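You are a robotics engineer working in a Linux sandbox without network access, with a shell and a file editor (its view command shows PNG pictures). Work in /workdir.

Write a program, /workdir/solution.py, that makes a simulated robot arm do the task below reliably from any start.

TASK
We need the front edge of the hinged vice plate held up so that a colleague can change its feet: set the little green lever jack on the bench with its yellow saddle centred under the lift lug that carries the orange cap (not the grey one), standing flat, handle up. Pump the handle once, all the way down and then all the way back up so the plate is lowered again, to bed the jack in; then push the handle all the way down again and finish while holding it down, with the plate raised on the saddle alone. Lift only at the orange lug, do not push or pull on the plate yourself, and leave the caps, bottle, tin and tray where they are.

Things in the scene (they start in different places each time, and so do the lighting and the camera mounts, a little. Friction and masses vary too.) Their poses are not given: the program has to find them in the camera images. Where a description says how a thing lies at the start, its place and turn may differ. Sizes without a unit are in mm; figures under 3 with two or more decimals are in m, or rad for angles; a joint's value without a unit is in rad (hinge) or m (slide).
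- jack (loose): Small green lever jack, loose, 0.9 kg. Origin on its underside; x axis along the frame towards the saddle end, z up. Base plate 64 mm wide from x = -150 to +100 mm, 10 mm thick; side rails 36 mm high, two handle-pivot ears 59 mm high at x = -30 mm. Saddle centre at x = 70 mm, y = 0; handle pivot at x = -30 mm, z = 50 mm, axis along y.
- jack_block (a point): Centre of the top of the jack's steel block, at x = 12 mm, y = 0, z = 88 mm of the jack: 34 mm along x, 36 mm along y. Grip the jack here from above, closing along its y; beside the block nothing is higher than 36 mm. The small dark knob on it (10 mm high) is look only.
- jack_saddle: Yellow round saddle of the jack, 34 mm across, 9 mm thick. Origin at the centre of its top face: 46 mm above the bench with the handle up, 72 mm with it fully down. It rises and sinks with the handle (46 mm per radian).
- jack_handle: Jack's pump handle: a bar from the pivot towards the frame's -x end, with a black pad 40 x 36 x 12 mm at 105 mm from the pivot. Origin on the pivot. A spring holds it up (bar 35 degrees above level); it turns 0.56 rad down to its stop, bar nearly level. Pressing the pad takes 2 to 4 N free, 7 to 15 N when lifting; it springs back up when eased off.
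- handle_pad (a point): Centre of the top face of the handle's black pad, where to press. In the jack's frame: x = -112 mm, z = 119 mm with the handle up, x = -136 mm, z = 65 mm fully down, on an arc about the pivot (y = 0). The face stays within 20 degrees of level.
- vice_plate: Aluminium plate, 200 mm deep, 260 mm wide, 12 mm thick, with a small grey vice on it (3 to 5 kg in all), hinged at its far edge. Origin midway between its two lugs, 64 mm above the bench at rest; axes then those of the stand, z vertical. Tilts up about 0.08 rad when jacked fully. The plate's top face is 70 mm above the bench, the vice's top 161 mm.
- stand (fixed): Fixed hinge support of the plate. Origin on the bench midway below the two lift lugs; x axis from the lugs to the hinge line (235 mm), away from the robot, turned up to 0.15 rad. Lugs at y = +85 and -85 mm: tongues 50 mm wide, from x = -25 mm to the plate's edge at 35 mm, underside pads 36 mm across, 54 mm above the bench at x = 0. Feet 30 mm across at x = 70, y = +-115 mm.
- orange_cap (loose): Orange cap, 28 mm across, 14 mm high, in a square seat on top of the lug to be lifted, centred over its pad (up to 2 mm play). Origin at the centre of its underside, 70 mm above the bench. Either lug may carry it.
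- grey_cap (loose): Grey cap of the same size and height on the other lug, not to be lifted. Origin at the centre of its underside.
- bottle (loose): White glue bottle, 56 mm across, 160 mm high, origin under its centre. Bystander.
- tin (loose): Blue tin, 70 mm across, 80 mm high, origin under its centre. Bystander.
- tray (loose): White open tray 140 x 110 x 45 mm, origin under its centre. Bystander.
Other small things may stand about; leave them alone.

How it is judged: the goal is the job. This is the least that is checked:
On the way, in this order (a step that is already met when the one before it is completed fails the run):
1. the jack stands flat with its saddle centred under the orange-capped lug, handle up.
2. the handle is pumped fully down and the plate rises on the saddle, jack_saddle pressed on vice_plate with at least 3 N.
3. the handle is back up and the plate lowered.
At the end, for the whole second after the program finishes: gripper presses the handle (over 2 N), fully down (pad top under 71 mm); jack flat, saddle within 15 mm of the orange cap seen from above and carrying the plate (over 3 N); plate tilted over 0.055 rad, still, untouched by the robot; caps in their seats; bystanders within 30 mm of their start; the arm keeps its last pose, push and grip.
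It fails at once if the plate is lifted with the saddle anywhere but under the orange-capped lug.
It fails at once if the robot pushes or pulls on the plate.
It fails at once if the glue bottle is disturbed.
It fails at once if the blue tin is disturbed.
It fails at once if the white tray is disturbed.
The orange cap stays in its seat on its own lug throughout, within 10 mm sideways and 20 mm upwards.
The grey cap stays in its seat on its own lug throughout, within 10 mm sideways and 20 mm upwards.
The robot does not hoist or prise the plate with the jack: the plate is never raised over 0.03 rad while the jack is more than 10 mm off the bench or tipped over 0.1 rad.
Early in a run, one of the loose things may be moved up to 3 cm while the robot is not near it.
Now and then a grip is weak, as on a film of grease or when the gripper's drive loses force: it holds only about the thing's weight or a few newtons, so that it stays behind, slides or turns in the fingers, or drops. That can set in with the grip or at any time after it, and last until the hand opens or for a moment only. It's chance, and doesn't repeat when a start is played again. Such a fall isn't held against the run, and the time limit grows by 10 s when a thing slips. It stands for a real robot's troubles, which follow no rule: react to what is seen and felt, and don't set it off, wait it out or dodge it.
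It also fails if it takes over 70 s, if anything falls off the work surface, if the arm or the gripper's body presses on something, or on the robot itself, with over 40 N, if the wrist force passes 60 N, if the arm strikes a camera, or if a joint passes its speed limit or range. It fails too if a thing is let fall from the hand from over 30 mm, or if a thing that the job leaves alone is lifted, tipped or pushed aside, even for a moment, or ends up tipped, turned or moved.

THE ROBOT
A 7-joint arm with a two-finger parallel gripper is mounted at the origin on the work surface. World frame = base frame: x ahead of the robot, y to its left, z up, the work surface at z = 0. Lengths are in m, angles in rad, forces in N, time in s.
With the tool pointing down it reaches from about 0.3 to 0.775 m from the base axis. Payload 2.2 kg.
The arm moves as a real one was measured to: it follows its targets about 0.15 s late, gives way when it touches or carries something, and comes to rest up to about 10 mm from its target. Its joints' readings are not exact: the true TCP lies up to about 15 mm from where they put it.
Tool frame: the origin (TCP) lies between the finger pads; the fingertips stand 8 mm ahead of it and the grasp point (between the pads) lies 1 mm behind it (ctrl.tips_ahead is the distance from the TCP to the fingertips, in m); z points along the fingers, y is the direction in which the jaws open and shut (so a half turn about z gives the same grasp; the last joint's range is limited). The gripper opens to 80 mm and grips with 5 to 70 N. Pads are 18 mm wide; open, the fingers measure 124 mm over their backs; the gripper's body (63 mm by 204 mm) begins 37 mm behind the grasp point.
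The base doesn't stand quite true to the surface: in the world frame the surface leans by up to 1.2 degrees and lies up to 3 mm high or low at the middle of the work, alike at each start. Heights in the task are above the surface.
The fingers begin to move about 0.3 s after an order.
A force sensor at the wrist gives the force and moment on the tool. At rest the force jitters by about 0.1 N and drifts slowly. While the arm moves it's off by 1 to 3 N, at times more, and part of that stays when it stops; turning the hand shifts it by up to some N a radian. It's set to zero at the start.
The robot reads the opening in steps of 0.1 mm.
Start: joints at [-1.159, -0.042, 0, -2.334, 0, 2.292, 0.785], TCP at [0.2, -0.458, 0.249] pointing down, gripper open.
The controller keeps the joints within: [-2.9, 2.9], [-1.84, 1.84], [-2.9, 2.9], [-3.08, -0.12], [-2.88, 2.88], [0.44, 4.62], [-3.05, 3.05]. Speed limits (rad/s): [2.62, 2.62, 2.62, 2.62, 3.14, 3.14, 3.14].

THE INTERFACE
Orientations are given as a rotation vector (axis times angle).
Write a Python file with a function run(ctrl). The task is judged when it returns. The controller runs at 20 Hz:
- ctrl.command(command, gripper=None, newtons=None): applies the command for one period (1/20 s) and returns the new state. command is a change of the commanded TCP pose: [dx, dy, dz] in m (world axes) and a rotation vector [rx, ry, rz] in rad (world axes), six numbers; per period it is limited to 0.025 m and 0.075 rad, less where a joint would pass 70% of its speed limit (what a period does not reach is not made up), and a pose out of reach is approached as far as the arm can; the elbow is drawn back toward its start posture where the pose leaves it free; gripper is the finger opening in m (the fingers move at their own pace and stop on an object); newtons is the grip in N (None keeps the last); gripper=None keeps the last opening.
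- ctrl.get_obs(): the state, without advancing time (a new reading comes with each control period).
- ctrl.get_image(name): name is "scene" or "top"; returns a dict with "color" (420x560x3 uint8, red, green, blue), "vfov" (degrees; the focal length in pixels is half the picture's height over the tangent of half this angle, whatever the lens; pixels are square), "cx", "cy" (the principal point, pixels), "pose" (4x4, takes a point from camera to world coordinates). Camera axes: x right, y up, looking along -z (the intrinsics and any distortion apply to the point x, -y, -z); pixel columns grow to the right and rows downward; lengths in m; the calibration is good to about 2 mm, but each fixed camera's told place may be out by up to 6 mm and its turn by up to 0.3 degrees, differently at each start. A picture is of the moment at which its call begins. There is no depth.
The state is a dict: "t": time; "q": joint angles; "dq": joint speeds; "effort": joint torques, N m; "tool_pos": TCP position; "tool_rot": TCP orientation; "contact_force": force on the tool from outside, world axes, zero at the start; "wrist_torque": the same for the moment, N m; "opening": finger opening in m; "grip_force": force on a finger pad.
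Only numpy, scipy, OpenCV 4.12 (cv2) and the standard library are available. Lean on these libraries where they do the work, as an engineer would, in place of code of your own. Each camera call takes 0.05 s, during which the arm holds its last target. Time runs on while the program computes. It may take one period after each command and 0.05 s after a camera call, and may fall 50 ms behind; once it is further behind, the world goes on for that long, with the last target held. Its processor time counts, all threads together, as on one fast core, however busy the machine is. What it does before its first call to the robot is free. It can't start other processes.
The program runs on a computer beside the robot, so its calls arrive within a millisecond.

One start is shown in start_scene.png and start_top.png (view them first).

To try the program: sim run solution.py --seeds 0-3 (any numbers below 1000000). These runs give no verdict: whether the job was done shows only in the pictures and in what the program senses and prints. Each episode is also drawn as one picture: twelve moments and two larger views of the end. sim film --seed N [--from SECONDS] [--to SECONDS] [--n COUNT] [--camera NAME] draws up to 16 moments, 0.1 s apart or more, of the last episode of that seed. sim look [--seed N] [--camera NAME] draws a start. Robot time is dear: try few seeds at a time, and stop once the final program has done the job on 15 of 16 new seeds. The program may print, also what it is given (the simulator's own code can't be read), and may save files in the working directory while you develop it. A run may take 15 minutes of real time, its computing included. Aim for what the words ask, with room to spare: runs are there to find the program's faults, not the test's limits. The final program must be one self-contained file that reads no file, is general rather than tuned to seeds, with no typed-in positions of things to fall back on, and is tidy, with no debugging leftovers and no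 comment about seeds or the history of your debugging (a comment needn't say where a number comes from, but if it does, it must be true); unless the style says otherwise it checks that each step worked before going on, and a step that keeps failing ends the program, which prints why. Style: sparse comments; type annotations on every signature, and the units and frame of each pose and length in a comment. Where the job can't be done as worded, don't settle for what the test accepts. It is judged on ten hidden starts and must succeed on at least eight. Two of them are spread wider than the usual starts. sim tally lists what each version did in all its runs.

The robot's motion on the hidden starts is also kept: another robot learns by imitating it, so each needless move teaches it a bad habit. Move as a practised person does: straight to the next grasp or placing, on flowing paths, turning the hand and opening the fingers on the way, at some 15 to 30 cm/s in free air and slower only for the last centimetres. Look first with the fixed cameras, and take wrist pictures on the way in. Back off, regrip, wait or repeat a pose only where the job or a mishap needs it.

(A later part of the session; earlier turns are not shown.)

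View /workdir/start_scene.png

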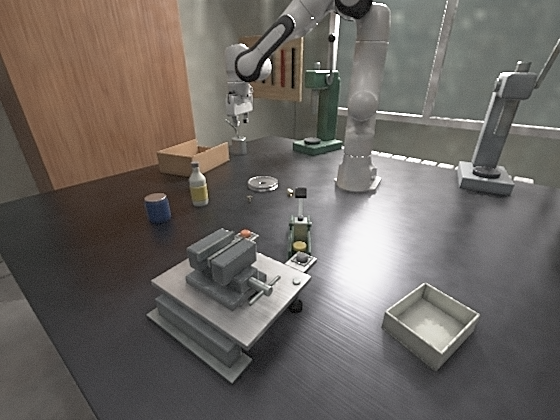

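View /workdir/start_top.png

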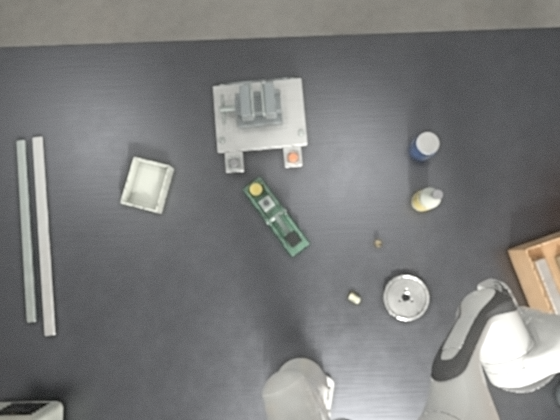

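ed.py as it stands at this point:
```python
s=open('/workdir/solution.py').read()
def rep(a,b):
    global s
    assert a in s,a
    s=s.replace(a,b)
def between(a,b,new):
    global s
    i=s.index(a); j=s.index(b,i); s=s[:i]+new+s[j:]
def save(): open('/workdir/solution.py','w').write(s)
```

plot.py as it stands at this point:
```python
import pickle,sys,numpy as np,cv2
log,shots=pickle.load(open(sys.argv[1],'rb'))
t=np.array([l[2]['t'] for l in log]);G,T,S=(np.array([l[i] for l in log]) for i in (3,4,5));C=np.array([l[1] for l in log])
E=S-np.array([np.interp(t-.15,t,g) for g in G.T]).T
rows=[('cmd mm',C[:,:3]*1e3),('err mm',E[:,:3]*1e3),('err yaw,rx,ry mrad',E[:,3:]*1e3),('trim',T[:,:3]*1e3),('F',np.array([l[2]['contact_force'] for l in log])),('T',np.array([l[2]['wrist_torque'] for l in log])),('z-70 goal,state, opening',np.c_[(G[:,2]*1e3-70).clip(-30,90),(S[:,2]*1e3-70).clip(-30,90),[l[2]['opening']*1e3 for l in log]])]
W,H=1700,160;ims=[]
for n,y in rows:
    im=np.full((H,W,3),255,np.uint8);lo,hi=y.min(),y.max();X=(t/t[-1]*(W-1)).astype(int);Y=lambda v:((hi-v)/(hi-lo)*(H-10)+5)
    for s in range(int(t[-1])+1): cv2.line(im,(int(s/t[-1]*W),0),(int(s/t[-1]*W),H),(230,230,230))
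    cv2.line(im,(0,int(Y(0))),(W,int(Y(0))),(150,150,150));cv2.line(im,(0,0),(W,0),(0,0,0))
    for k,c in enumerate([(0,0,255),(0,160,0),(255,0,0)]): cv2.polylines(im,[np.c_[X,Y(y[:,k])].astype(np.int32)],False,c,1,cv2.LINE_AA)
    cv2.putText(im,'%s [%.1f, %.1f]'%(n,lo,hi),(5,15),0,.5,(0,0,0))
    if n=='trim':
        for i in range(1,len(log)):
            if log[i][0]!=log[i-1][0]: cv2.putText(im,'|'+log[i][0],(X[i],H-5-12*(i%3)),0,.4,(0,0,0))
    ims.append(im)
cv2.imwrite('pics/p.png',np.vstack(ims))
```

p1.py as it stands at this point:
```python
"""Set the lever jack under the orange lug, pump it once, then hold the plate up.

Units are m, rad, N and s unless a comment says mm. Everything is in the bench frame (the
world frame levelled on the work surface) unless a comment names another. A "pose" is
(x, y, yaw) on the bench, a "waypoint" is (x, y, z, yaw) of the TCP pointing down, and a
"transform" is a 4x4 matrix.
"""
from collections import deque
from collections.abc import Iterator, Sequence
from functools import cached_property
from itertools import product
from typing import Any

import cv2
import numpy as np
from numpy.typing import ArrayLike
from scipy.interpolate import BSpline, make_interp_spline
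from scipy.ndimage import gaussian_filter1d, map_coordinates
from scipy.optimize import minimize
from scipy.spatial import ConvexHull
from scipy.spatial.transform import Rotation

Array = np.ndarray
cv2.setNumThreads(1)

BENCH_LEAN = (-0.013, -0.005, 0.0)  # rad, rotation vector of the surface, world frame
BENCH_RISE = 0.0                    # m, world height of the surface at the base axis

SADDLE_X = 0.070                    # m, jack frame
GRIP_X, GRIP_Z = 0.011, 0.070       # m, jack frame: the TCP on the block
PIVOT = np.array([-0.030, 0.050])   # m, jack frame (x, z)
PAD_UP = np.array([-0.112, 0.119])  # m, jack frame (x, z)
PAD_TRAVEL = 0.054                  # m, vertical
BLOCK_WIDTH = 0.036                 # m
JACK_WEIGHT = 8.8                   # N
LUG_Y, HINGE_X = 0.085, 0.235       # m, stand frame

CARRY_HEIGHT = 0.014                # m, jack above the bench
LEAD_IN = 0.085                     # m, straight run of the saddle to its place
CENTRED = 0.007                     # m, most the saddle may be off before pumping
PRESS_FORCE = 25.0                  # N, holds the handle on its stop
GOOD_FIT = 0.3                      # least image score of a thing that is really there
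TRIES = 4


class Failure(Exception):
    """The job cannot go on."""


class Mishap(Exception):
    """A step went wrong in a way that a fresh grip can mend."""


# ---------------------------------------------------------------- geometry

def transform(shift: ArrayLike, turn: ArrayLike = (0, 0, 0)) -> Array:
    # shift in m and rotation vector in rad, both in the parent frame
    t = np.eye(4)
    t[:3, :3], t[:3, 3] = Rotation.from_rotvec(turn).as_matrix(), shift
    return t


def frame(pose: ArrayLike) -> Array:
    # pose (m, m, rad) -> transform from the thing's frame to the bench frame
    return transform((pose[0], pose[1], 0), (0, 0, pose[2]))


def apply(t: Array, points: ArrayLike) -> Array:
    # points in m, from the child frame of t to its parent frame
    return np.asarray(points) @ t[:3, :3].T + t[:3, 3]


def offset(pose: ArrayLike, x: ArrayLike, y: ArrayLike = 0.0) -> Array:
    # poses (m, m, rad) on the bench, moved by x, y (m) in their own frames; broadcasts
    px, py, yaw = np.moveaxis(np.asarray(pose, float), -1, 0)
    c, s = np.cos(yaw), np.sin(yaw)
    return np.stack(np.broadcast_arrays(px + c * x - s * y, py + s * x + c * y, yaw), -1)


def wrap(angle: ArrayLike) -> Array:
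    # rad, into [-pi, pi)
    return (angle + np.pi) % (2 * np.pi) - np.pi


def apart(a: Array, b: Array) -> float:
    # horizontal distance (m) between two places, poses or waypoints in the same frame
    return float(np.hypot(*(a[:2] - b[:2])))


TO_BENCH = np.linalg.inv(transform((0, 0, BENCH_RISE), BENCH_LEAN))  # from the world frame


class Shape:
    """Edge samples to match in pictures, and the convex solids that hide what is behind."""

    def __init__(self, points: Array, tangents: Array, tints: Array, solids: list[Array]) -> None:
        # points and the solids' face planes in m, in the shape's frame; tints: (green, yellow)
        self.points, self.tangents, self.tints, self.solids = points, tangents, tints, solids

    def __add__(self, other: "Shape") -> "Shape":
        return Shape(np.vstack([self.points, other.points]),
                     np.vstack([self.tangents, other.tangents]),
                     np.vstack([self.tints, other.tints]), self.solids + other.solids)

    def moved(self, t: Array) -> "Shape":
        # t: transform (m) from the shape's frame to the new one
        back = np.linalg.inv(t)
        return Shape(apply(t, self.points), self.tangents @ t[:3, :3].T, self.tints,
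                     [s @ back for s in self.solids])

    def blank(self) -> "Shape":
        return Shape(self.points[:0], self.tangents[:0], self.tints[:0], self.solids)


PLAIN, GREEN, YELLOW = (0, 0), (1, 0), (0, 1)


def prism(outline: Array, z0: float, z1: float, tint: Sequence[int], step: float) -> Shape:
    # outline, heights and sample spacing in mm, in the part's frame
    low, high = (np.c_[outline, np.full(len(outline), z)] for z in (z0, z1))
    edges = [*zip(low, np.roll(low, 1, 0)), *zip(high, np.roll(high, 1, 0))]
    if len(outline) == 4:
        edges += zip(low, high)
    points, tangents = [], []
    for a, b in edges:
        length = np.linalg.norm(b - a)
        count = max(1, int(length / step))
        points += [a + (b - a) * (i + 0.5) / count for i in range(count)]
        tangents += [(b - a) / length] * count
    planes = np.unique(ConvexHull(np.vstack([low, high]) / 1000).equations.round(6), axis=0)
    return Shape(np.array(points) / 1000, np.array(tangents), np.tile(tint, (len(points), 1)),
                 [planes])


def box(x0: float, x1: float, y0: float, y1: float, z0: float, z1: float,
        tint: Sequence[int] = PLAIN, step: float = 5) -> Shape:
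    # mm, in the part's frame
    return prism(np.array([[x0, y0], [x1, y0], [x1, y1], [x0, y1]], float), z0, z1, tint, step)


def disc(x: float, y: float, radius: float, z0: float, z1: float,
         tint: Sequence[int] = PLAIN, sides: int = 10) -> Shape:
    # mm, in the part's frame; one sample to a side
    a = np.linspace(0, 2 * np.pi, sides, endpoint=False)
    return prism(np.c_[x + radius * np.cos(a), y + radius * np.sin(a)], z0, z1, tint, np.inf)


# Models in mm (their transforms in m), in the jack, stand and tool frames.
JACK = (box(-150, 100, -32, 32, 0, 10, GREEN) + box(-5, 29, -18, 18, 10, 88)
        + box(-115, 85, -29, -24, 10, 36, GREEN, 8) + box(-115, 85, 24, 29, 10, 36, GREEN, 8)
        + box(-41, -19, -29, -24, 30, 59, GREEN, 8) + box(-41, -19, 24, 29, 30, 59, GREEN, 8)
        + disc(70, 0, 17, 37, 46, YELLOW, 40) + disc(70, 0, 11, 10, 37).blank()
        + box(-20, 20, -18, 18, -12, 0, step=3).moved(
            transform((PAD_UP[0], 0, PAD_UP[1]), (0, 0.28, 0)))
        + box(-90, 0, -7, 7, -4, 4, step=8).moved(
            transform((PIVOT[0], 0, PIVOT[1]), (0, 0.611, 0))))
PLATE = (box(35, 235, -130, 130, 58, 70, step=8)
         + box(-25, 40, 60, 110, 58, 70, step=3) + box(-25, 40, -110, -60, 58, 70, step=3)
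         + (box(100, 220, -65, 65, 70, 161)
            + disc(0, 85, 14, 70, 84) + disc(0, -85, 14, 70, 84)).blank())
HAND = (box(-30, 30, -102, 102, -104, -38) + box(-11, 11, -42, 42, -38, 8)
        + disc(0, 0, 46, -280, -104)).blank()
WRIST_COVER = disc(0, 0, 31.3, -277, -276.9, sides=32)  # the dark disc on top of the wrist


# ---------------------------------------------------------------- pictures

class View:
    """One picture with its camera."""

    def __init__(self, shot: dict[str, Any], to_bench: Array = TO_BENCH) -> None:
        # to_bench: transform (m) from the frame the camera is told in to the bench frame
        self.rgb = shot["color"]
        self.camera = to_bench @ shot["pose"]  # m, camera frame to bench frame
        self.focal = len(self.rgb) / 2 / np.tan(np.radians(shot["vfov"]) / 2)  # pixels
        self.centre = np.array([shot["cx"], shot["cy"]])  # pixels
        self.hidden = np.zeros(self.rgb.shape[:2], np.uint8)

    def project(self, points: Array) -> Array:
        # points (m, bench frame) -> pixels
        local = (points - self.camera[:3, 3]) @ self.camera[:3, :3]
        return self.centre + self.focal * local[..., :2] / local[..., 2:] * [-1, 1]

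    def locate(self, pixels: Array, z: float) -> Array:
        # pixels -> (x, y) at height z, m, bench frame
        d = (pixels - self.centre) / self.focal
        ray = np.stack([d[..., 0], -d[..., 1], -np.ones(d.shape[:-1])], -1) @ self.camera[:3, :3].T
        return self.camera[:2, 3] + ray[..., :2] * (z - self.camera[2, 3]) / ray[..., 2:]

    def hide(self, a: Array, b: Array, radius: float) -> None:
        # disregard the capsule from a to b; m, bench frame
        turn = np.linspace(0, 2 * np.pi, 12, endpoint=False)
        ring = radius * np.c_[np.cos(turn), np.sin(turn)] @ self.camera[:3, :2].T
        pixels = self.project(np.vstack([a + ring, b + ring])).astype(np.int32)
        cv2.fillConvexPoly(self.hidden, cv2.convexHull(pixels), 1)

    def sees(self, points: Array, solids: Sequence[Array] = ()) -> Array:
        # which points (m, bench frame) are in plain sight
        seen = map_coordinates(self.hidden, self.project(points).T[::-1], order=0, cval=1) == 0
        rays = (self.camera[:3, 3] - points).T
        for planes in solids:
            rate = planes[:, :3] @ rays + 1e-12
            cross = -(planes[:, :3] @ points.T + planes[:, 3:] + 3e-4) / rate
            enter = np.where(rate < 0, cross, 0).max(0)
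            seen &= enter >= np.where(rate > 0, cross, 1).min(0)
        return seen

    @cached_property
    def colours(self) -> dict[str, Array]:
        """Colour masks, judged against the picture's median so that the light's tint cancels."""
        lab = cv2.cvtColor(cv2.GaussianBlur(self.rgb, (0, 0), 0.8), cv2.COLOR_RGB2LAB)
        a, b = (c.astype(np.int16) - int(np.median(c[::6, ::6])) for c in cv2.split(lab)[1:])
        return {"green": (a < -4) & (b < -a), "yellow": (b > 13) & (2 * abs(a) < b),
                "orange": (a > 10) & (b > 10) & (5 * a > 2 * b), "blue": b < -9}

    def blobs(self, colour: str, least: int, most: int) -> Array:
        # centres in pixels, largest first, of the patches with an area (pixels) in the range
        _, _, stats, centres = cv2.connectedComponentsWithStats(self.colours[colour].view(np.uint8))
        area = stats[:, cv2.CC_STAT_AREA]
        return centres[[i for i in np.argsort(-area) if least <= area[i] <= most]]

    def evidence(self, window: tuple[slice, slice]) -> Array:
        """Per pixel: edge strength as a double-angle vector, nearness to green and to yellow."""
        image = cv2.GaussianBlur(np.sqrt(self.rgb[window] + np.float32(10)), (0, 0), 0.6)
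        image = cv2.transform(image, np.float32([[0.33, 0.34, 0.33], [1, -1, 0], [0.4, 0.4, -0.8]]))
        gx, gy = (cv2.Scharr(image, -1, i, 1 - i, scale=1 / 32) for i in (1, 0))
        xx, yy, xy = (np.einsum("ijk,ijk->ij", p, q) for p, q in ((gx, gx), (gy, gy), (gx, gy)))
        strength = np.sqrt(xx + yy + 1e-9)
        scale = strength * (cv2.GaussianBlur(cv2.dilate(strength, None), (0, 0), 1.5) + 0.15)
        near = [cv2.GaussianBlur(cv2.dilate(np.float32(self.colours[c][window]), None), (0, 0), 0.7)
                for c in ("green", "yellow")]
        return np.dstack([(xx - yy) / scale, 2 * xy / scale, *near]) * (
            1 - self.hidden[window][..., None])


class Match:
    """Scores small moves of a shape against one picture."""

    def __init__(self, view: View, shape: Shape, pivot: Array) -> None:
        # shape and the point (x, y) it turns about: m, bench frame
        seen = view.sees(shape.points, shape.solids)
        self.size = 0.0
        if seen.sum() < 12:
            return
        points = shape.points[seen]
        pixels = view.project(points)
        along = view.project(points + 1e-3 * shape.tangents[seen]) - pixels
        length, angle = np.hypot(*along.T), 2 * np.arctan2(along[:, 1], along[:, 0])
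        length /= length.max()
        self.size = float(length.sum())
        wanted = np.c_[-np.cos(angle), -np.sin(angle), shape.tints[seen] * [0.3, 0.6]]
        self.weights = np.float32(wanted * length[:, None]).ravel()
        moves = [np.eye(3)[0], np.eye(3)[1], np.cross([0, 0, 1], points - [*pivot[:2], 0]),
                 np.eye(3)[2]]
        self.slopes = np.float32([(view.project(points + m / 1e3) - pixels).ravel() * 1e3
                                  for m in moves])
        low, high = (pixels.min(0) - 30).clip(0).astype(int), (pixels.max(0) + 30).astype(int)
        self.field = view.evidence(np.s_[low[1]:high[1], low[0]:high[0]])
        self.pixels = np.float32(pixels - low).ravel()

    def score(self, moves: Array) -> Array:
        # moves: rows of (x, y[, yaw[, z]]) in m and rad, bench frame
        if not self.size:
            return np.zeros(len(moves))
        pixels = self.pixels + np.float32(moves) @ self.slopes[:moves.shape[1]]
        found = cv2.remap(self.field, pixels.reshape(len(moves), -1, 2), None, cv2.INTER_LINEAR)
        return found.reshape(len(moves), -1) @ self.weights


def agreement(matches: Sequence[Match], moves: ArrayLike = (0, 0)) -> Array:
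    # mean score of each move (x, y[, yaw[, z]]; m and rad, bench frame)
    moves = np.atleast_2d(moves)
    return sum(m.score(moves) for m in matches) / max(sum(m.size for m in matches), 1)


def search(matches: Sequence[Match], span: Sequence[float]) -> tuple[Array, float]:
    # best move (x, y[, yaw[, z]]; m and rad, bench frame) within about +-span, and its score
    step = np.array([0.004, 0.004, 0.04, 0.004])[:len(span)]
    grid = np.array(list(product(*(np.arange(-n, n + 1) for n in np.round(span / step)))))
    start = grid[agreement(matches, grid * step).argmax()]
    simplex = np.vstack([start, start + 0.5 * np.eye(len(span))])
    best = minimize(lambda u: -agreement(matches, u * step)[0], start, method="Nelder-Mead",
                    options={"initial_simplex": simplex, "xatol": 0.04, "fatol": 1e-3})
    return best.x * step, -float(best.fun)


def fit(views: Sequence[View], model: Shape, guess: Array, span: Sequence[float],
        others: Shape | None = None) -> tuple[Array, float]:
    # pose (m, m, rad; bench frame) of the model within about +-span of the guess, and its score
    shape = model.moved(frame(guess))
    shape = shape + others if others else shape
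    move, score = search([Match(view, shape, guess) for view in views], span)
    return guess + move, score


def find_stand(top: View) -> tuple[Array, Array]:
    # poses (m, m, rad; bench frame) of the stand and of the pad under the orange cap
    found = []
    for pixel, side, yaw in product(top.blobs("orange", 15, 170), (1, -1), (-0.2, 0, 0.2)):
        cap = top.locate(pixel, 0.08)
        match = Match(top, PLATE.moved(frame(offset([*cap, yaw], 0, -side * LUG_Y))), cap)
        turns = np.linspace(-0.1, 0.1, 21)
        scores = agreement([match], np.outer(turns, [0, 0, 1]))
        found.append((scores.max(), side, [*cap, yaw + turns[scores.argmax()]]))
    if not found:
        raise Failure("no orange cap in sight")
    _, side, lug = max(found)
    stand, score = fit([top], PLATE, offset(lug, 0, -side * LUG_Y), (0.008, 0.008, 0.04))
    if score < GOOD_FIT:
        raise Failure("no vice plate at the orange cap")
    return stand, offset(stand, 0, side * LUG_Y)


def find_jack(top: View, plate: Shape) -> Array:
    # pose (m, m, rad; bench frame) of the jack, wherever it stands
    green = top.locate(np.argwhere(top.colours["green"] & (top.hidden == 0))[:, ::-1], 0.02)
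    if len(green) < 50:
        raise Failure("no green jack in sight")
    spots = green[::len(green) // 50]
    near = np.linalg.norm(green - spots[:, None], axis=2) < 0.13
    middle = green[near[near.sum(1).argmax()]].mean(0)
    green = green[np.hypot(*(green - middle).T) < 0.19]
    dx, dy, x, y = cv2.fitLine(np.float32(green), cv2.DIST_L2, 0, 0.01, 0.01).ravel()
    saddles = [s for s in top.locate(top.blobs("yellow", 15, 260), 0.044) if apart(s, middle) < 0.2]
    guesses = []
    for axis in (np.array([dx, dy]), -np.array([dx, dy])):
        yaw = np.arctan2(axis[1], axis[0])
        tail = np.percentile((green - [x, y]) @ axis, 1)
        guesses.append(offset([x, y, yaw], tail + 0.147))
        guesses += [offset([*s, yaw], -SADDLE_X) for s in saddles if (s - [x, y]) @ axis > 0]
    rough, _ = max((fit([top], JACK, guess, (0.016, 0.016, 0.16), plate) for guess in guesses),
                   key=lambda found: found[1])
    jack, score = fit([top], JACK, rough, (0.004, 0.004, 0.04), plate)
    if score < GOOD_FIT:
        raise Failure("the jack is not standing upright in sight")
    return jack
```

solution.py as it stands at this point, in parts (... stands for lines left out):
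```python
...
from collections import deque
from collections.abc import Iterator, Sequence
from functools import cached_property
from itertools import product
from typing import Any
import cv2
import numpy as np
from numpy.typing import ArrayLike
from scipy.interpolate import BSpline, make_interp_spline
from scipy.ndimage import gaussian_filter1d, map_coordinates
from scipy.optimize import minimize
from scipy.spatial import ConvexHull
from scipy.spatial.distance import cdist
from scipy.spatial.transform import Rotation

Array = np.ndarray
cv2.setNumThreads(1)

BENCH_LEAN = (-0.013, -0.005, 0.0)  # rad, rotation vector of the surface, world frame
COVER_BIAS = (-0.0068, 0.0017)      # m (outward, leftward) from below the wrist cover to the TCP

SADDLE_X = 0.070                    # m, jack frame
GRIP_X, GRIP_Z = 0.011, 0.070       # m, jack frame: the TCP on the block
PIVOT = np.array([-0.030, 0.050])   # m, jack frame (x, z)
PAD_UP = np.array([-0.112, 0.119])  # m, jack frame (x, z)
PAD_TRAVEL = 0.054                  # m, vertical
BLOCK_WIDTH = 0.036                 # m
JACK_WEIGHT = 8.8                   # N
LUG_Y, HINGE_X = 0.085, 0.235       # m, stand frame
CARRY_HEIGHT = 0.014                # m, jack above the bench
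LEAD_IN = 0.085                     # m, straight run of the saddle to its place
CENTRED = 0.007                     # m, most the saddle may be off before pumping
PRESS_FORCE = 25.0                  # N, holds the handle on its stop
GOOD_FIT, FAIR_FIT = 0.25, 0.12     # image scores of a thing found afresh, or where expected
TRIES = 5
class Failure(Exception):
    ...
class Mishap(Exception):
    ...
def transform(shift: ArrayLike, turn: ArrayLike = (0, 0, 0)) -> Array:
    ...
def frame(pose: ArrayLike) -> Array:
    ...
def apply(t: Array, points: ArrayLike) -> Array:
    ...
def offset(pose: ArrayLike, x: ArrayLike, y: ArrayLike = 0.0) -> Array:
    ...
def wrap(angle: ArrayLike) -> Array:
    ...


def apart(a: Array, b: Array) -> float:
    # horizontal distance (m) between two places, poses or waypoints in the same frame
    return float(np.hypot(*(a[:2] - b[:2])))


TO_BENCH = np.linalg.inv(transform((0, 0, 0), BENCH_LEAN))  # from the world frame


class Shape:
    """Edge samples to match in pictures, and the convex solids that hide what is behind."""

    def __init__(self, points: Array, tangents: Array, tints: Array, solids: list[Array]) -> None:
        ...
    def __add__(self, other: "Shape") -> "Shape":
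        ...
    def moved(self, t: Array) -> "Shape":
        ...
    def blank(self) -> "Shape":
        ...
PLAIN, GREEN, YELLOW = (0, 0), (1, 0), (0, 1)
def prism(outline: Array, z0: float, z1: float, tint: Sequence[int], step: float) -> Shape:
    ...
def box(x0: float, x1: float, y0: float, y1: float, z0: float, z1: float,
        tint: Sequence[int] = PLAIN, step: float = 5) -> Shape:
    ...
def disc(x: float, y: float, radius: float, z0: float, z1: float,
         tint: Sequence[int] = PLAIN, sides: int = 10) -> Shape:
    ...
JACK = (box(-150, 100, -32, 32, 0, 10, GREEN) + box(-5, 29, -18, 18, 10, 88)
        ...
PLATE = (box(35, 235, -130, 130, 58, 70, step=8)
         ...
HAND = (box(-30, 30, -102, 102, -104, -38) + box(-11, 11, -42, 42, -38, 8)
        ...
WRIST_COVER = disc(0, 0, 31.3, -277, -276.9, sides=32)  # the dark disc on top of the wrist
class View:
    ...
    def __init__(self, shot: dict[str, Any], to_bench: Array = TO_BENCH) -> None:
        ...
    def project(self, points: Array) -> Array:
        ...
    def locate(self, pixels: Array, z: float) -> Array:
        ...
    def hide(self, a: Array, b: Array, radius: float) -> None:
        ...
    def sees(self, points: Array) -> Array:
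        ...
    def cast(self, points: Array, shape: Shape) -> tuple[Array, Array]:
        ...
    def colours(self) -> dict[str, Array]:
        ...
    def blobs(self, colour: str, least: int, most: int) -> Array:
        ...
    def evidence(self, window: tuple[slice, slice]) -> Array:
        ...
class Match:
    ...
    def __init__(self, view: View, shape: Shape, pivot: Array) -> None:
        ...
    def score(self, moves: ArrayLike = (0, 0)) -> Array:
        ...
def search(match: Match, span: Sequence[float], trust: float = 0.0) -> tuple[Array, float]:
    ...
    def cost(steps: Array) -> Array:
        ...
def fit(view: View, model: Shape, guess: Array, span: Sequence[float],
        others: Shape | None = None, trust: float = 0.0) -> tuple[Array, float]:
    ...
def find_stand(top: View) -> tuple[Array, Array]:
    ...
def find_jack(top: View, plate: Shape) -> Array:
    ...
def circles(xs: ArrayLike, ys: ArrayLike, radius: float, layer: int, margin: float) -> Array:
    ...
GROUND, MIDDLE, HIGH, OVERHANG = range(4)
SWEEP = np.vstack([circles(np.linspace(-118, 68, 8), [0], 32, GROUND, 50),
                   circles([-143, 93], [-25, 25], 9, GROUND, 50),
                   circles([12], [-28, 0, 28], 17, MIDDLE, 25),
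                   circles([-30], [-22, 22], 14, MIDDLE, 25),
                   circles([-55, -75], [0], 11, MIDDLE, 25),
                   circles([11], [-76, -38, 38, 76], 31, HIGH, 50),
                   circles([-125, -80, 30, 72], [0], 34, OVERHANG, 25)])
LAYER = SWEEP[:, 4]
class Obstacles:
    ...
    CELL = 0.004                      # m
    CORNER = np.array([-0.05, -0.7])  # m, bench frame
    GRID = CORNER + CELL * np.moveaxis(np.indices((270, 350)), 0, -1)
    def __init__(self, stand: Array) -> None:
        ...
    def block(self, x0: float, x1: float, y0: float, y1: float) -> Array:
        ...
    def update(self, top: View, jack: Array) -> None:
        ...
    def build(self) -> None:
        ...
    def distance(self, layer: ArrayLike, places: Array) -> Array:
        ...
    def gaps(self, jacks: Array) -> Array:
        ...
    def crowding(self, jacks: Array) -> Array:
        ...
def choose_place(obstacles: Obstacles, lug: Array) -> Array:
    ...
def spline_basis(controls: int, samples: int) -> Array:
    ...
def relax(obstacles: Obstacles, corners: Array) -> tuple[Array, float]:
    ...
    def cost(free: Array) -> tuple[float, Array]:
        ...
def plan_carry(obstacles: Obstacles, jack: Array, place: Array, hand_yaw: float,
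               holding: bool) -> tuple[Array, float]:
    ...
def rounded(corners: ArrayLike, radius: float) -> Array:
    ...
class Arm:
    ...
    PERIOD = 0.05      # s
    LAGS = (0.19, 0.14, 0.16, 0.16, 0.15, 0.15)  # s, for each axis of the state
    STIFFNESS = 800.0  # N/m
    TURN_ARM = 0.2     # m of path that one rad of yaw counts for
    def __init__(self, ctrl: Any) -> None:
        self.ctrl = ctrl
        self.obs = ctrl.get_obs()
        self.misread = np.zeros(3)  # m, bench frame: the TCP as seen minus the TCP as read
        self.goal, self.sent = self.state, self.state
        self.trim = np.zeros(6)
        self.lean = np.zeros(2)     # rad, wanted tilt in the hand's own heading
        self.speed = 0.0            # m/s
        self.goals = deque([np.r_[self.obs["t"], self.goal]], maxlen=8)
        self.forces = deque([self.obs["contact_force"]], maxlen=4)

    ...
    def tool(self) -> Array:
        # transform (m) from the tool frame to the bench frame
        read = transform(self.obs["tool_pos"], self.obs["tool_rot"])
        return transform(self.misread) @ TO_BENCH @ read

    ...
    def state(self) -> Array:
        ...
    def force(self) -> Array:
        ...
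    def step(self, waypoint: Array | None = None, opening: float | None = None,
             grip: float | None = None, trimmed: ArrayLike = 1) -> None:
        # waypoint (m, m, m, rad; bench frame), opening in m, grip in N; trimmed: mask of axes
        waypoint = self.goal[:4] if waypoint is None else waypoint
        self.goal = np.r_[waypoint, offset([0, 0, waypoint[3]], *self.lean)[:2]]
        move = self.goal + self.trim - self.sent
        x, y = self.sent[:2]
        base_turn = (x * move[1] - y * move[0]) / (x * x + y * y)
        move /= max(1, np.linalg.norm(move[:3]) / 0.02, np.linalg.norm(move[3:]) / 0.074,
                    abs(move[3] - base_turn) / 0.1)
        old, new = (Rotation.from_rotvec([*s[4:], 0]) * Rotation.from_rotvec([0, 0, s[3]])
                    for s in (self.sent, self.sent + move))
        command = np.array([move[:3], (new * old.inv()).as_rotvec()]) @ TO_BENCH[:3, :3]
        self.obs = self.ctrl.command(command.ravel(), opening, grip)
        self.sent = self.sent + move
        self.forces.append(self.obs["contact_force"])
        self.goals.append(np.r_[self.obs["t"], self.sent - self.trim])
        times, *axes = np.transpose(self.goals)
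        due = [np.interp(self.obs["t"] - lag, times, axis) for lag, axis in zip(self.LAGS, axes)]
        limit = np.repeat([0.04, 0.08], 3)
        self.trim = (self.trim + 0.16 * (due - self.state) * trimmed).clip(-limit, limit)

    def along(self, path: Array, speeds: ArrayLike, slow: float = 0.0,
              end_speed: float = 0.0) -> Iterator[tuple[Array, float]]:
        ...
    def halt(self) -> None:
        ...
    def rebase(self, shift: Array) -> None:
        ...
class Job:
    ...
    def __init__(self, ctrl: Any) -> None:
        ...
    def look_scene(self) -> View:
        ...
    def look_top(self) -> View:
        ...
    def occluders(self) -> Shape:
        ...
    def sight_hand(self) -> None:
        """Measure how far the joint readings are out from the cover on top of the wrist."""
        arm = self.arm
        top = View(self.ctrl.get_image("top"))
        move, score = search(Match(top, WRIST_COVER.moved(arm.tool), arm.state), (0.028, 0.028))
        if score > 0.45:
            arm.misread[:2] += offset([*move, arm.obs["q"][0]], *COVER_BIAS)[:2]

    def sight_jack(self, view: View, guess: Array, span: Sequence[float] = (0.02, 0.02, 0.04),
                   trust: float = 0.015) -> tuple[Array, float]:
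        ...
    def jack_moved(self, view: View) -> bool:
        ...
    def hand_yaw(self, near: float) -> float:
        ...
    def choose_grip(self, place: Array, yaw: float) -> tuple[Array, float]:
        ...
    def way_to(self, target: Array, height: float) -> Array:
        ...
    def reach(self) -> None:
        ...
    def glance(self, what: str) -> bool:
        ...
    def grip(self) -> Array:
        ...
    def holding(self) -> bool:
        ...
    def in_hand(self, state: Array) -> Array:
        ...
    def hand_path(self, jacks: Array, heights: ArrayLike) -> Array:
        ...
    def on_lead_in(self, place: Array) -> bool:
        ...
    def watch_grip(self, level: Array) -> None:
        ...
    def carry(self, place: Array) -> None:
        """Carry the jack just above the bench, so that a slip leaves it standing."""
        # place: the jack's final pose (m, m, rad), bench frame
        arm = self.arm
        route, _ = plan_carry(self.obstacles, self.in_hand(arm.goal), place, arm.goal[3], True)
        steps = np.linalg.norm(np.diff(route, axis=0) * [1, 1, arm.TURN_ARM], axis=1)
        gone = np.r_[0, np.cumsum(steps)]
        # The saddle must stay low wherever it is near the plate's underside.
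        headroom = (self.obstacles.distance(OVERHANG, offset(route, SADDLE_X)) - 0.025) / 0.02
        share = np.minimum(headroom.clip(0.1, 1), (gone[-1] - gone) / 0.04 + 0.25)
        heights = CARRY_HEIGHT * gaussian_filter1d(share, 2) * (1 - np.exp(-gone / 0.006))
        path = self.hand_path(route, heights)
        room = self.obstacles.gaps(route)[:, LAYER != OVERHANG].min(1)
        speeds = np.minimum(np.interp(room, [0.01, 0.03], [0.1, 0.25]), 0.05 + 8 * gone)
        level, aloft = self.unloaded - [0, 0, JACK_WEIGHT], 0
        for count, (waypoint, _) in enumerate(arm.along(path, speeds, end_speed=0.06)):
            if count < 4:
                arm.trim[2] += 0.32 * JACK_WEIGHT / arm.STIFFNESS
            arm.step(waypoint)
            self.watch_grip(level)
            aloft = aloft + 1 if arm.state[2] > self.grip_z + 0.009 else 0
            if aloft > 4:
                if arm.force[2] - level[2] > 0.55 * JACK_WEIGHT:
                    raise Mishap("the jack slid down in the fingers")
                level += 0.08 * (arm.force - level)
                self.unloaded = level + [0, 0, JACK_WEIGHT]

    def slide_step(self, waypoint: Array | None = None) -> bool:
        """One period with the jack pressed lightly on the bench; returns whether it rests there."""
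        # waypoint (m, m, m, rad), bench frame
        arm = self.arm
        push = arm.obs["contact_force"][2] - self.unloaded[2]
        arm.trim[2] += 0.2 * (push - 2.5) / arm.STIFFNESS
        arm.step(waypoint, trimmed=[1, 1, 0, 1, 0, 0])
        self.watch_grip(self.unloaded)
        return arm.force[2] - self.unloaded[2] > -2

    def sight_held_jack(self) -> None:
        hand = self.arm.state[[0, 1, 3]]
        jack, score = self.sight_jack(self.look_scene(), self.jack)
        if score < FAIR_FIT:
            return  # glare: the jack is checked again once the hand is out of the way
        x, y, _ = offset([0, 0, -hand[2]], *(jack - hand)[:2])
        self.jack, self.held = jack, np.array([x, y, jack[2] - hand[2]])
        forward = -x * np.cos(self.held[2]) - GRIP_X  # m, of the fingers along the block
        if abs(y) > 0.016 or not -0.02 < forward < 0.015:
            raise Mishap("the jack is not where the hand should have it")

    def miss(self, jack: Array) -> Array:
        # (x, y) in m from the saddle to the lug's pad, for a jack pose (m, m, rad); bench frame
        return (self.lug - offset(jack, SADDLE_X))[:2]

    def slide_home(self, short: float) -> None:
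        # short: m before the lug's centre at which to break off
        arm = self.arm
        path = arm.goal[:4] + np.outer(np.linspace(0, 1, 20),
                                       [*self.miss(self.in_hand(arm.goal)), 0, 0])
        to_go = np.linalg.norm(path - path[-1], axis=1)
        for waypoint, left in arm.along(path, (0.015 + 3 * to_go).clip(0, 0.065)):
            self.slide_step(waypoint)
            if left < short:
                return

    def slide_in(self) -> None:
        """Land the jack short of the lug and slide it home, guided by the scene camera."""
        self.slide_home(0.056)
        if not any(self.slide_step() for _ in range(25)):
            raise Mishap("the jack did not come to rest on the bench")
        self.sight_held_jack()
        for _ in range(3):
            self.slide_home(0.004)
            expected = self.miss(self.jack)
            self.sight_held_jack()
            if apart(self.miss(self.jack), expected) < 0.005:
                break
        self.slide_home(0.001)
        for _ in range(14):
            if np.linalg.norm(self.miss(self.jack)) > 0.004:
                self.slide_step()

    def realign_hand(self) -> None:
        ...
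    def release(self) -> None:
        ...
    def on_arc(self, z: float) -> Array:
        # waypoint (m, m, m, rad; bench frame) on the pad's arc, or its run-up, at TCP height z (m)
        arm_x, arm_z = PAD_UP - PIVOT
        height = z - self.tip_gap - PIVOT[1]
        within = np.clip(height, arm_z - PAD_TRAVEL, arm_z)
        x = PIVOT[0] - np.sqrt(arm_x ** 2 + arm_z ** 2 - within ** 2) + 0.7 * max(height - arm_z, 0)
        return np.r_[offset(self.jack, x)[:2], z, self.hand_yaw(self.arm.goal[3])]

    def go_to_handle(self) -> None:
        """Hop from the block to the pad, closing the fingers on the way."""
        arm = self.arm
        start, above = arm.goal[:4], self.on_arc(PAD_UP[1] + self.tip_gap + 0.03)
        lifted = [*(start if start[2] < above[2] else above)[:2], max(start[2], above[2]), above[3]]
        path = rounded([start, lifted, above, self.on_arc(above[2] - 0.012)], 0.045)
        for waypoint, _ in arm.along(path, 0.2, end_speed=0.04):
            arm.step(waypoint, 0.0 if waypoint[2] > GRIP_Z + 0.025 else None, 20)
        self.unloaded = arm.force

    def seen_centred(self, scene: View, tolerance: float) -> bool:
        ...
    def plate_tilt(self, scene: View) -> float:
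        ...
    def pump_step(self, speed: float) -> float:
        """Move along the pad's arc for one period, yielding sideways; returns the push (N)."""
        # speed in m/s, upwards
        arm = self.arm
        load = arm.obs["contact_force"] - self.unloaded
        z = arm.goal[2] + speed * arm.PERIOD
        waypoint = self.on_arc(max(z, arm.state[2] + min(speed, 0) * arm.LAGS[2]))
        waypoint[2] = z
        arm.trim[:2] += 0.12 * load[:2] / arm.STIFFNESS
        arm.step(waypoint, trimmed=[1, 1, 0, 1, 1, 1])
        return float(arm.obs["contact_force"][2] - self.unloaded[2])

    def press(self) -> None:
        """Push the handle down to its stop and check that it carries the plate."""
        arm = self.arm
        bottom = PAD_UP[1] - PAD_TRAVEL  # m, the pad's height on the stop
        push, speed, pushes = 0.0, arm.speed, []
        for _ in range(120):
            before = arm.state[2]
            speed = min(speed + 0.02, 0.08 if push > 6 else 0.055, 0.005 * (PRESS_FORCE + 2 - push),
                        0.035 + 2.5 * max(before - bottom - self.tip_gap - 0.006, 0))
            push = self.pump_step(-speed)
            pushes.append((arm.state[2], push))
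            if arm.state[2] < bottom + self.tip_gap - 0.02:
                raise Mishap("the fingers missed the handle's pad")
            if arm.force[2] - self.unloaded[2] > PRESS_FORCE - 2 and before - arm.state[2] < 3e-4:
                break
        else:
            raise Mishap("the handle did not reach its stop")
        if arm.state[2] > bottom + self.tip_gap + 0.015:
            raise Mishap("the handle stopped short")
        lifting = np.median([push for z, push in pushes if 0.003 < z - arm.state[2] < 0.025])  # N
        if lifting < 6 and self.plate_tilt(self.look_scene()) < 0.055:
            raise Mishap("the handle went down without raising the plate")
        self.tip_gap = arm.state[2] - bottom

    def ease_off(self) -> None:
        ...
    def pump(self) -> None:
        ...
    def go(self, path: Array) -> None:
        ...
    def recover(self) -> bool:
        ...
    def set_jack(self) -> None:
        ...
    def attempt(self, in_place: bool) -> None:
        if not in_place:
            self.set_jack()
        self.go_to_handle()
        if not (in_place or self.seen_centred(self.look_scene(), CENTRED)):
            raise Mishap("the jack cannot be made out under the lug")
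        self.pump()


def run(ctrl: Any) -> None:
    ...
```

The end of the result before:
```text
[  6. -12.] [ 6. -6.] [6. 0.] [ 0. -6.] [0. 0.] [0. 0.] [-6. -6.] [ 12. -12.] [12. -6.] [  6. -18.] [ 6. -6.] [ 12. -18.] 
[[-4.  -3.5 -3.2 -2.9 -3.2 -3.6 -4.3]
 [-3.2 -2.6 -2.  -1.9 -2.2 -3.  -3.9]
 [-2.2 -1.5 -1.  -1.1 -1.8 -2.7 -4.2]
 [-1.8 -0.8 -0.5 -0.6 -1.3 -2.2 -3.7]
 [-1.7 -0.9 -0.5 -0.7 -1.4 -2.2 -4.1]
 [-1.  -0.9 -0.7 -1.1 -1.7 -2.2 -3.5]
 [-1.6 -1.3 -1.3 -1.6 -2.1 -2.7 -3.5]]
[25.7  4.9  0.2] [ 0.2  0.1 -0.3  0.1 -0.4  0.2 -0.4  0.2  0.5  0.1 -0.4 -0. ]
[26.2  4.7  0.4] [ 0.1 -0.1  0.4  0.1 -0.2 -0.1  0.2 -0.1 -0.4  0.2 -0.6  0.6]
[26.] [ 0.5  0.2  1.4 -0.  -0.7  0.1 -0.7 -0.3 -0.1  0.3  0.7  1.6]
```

```bash
cd /workdir; python3 - <<'E'
from ed import *
between("BENCH_LEAN =","SADDLE_X =",'''BENCH_LEAN = (-0.009, -0.012, 0.0)  # rad, rotation vector of the surface, world frame
BENCH_RISE = -0.004                 # m, world height of the surface's plane at the base axis
DROOP = (0.008, 0.021)              # rad, unread bend of the arm about its outward and left axes
DROOP_FROM = 0.4                    # m from the base axis at which the read height is true

''')
rep("transform((0, 0, 0), BENCH_LEAN)","transform((0, 0, BENCH_RISE), BENCH_LEAN)")
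between('''        read = transform(self.obs["tool_pos"]''',"    @property\n    def state",'''        x, y, z = self.obs["tool_pos"]
        bend = Rotation.from_rotvec((0, 0, np.arctan2(y, x))).apply((*DROOP, 0))
        bent = transform((x, y, z - DROOP[1] * (np.hypot(x, y) - DROOP_FROM)), bend)
        turned = transform((0, 0, 0), self.obs["tool_rot"])
        return transform(self.misread) @ TO_BENCH @ bent @ turned

''')
rep('''offset([*move, arm.obs["q"][0]], *COVER_BIAS)[:2]''',"move")
rep("(gone[-1] - gone) / 0.04 + 0.25)","(gone[-1] - gone) / 0.09 + 0.15)")
between("    def slide_step(","    def sight_held_jack(",'''    def slide_step(self, waypoint: Array | None = None) -> None:
        """One period with the jack lowered gently onto the bench and pressed lightly on it."""
        # waypoint (m, m, m, rad), bench frame
        arm = self.arm
        push = arm.obs["contact_force"][2] - self.unloaded[2]
        arm.trim[2] += 0.2 * np.clip(push - 2, -5, 3) / arm.STIFFNESS
        arm.step(waypoint, trimmed=[1, 1, 0, 1, 0.4, 0.4] if push < 0 else [1, 1, 0, 1, 0, 0])
        self.watch_grip(self.unloaded)

    def resting(self) -> bool:
        return self.arm.force[2] - self.unloaded[2] > -0.4 * JACK_WEIGHT

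''')
rep('''    def slide_home(self, short: float) -> None:
        # short: m before the lug's centre at which to break off''','''    def slide_home(self, short: float, speed: float = 0.065) -> None:
        # short: m before the lug's centre at which to break off; speed in m/s''')
rep(".clip(0, 0.065)",".clip(0, speed)")
rep('''        self.slide_home(0.056)
        if not any(self.slide_step() for _ in range(25)):
''','''        self.slide_home(0.054, 0.045)
        for _ in range(30):
            if not self.resting():
                self.slide_step()
        if not self.resting():
''')
rep("end_speed=0.06","end_speed=0.045")
rep("trimmed: mask of axes","trimmed: gain per axis")
rep("0.035 + 2.5 * max(before - bottom - self.tip_gap - 0.006, 0)","0.03 + 2.5 * max(before - bottom - self.tip_gap - 0.011, 0)")
rep("        waypoint = self.on_arc(max(z, arm.state[2] + min(speed, 0) * arm.LAGS[2]))\n","""        lead = min(speed, 1.3 * max(arm.climb, 0)) * arm.LAGS[2]  # m
        waypoint = self.on_arc(max(z, arm.state[2] + lead))
""")
rep("        self.speed = 0.0            # m/s\n","        self.speed = 0.0            # m/s, of the goal along its path\n        self.climb = 0.0            # m/s, of the hand upwards\n")
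rep('''        self.obs = self.ctrl.command(command.ravel(), opening, grip)
''','''        last, self.obs = self.obs, self.ctrl.command(command.ravel(), opening, grip)
        self.climb = (self.obs["tool_pos"][2] - last["tool_pos"][2]) / (self.obs["t"] - last["t"])
''')
save()
E
cat solution.py harness.py > trial.py; sim run trial.py --seeds 8,9,25,32,186; OPENBLAS_NUM_THREADS=1 python3 t9.py $(ls -tr data/r*.pkl)
cat > st.py <<'E'
import pickle,sys,numpy as np
for f in sys.argv[1:]:
    log,_=pickle.load(open(f,'rb')); out=[]
    for p in ('reach','grip','carry','slide_in','go_to_handle','press','ease_off'):
        F=np.array([l[2]['contact_force'] for l in log if l[0]==p])
        if len(F): out.append('%s %.1fs xy%.0f z%.0f'%(p[:5],len(F)*.05,np.hypot(F[:,0],F[:,1]).max(),F[:,2].max()))
    q=np.array([l[2]['q'] for l in log]); ph=[l[0] for l in log]
    if 'ease_off' in ph:
        i=len(ph)-ph[::-1].index('ease_off'); z=np.array([l[5][2] for l in log]); F=np.array([l[2]['contact_force'][2] for l in log])
        out.append('stroke %.0f free %d'%((z[i-3:].max()-z[-1])*1e3,(F[i-10:]<1.3).sum()))
    print(f[-11:-4],' | '.join(out),'q7 %.2f q4 %.2f'%(abs(q[:,6]).max(),q[:,3].min()))
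E
python3 st.py data/r*.pkl; python3 plot.py data/r3687767.pkl
```

View /workdir/pics/p.png

```text
seed 8: ran (18.21 s, 0.26 s of it while the program computed)
  peaks (forces smoothed over 0.04 s; joint_speed as a share of its limit): {'wrist_N': 27.66, 'joint_speed': 0.4}
  printed:
    3.3 jack_moved [15.8  3.3 -2.7] | 4.3 sight_hand [-5.1 -4.9  0. ] | 5.4 reach err [ 1.   0.7  5.7 -3.9 -3.2 -2.4] | 5.9 grip hand [ 433.6  254.7   68.7 2142. ] | 0.34 8.7 sight_held held [-11.8   0.3  -7. ] z 70.6 | 0.36 9.6 sight_held held [-15.1   1.8  -7.9] z 70.8 | 10.0 slide_in saddle [-3.2  1.3] | 0.31 11.7 seen_centr saddle [0.5 1.3] | 13.6 press gap 11.9 F [-4.2 -3.8 24.5] | 0.0 0.30 14.8 seen_centr saddle [-0.   1.4] | 16.8 press gap 10.5 F [-4.2 -2.6 23.5] | Done: the handle is held down and the plate is up on the saddle.
    /workdir/data/r3741099.pkl
seed 9: ran (18.2 s, 0.3 s of it while the program computed)
  peaks (forces smoothed over 0.04 s; joint_speed as a share of its limit): {'wrist_N': 27.2, 'joint_speed': 0.45}
  printed:
    2.4 jack_moved [19.9  7.9  4.9] | 3.4 sight_hand [2.2 3.3 0. ] | 4.5 reach err [ 1.   0.1  6.  -0.8 -4.5 -3. ] | 5.0 grip hand [547.2 138.8  68.6  10.4] | 0.30 8.9 sight_held held [  10.8   -2.7 3131.7] z 68.9 | 0.24 9.8 sight_held held [  11.6   -1.9 3126.4] z 68.9 | 10.2 slide_in saddle [-3.3 -1.4] | 0.29 11.8 seen_centr saddle [-1.  -1.2] | 13.7 press gap 12.0 F [-3.8  2.9 25.2] | 0.0 0.29 14.8 seen_centr saddle [-1.8 -1.3] | 16.8 press gap 10.6 F [-3.5  3.9 23.5] | Done: the handle is held down and the plate is up on the saddle.
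    /workdir/data/r3539146.pkl
seed 25: ran (17.18 s, 0.28 s of it while the program computed)
  peaks (forces smoothed over 0.04 s; joint_speed as a share of its limit): {'wrist_N': 27.82, 'joint_speed': 0.44}
  printed:
    2.8 sight_hand [-8.2  3.4  0. ] | 3.8 reach err [ 1.9  0.2  7.6 -2.8 -3.9  1.4] | 4.4 grip hand [509.6 -85.4  69.6 429.2] | 0.38 7.7 sight_held held [   13.      2.3 -3137. ] z 69.6 | 0.29 8.7 sight_held held [   13.6     2.1 -3137.1] z 69.5 | 8.9 slide_in saddle [-3.7 -0.6] | 0.33 10.6 seen_centr saddle [-0.7 -0.1] | 12.6 press gap 11.5 F [-3.6  3.3 24.2] | 0.0 0.33 13.7 seen_centr saddle [-1.8 -0.6] | 15.8 press gap 9.7 F [-2.6  4.6 24. ] | Done: the handle is held down and the plate is up on the saddle.
    /workdir/data/r3510526.pkl
seed 32: ran (16.86 s, 0.26 s of it while the program computed)
  peaks (forces smoothed over 0.04 s; joint_speed as a share of its limit): {'wrist_N': 26.55, 'joint_speed': 0.4}
  printed:
    3.6 sight_hand [-3.7  9.5  0. ] | 3.8 jack_moved [24.4  7.4 -5.5] | 4.7 reach err [  0.3  -1.1   1.6   4.2 -14.   -5.5] | 5.2 grip hand [654.8 157.4  81.  110.9] | 0.27 7.8 sight_held held [-14.6   2.    4.7] z 81.8 | 0.20 8.7 sight_held held [-16.    1.3   5.4] z 81.7 | 9.0 slide_in saddle [-3.8 -0.9] | 0.26 10.7 seen_centr saddle [-0.5  1.4] | 12.5 press gap 11.9 F [-3.2  3.7 23.3] | 0.0 0.27 13.6 seen_centr saddle [-1.2  1. ] | 15.5 press gap 10.5 F [-5.9  4.3 23.4] | Done: the handle is held down and the plate is up on the saddle.
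    /workdir/data/r3687767.pkl
seed 186: ran (16.69 s, 0.24 s of it while the program computed)
  peaks (forces smoothed over 0.04 s; joint_speed as a share of its limit): {'wrist_N': 25.78, 'joint_speed': 0.37}
  printed:
    2.6 jack_moved [-12.3  24.9  -8.5] | 3.6 sight_hand [-2.1  1.6  0. ] | 4.6 reach err [ 2.7  0.8  8.9  2.3 -4.2 -2. ] | 5.2 grip hand [ 561.4   40.1   68.8 1431.6] | 0.32 7.5 sight_held held [-12.7  -4.    8.8] z 69.8 | 0.25 8.5 sight_held held [-10.6  -4.    0.1] z 69.1 | 8.6 slide_in saddle [-3.8 -0.8] | 0.27 10.3 seen_centr saddle [-3.2  0.5] | 12.2 press gap 11.6 F [-4.9  1.2 23.6] | 0.0 0.28 13.4 seen_centr saddle [-3.7  0.3] | 15.3 press gap 10.7 F [-7.5  1.2 23.3] | Done: the handle is held down and the plate is up on the saddle.
    /workdir/data/r3748996.pkl
seed 8 drawn, picture: /workdir/pics/film_20_8.png
seed 9 drawn, picture: /workdir/pics/film_20_9.png
seed 25 drawn, picture: /workdir/pics/film_20_25.png
seed 32 drawn, picture: /workdir/pics/film_20_32.png
seed 186 drawn, picture: /workdir/pics/film_20_186.png
5 run
r3510526 top scores 0.62 0.64 scene 0.33 0.45 [-1.5 -1.6  3.3] [-0.1  0.5 -2.5] dz 2.8 | scene [-1.9 -0.5] 0.33 top [4.3 2.5]
r3687767 top scores 0.60 0.63 scene 0.47 0.48 [-0.5 -0.5 -4.1] [ 0.1  0.9 -1.9] dz -1.0 | scene [-1.6  0.6] 0.27 top [3.2 1.4]
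r3539146 top scores 0.64 0.64 scene 0.36 0.44 [-0.9 -0.5 -2.6] [  0.    3.4 -13.3] dz 3.3 | scene [-2.3 -1.7] 0.3 top [ 3.1 -0.4]
r3741099 top scores 0.57 0.60 scene 0.35 0.48 [ 1.2  0.6 -7.1] [-0.2 -0.3  5.8] dz 3.4 | scene [-0.7  1.3] 0.3 top [4.1 2.5]
r3748996 top scores 0.57 0.63 scene 0.43 0.48 [-0.5 -1.3 -3.8] [-0.1  0.2 -1.1] dz -1.8 | scene [-4.1  0.1] 0.28 top [-2.3  3.5]
3510526 reach 3.2s xy3 z2 | grip 0.6s xy2 z5 | carry 2.6s xy3 z6 | slide 1.9s xy3 z4 | go_to 1.2s xy3 z3 | press 3.9s xy8 z27 | ease_ 1.2s xy6 z25 | stroke 64 free 13 q7 2.44 q4 -2.71
3539146 reach 3.9s xy3 z3 | grip 0.5s xy2 z4 | carry 3.2s xy3 z4 | slide 1.9s xy10 z17 | go_to 1.2s xy4 z2 | press 3.8s xy8 z25 | ease_ 1.1s xy5 z25 | stroke 64 free 15 q7 2.62 q4 -2.76
3687767 reach 4.1s xy3 z2 | grip 0.5s xy2 z5 | carry 1.8s xy4 z5 | slide 2.0s xy3 z6 | go_to 1.2s xy2 z3 | press 3.6s xy7 z27 | ease_ 1.1s xy7 z26 | stroke 64 free 14 q7 1.05 q4 -2.88
3741099 reach 4.8s xy4 z2 | grip 0.5s xy2 z3 | carry 2.1s xy4 z5 | slide 2.0s xy2 z4 | go_to 1.2s xy3 z3 | press 3.9s xy8 z26 | ease_ 1.2s xy8 z25 | stroke 64 free 16 q7 1.22 q4 -2.93
3748996 reach 4.0s xy3 z2 | grip 0.6s xy2 z4 | carry 1.7s xy3 z4 | slide 1.7s xy10 z15 | go_to 1.2s xy4 z3 | press 3.7s xy10 z23 | ease_ 1.2s xy5 z25 | stroke 63 free 16 q7 0.88 q4 -2.61
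```

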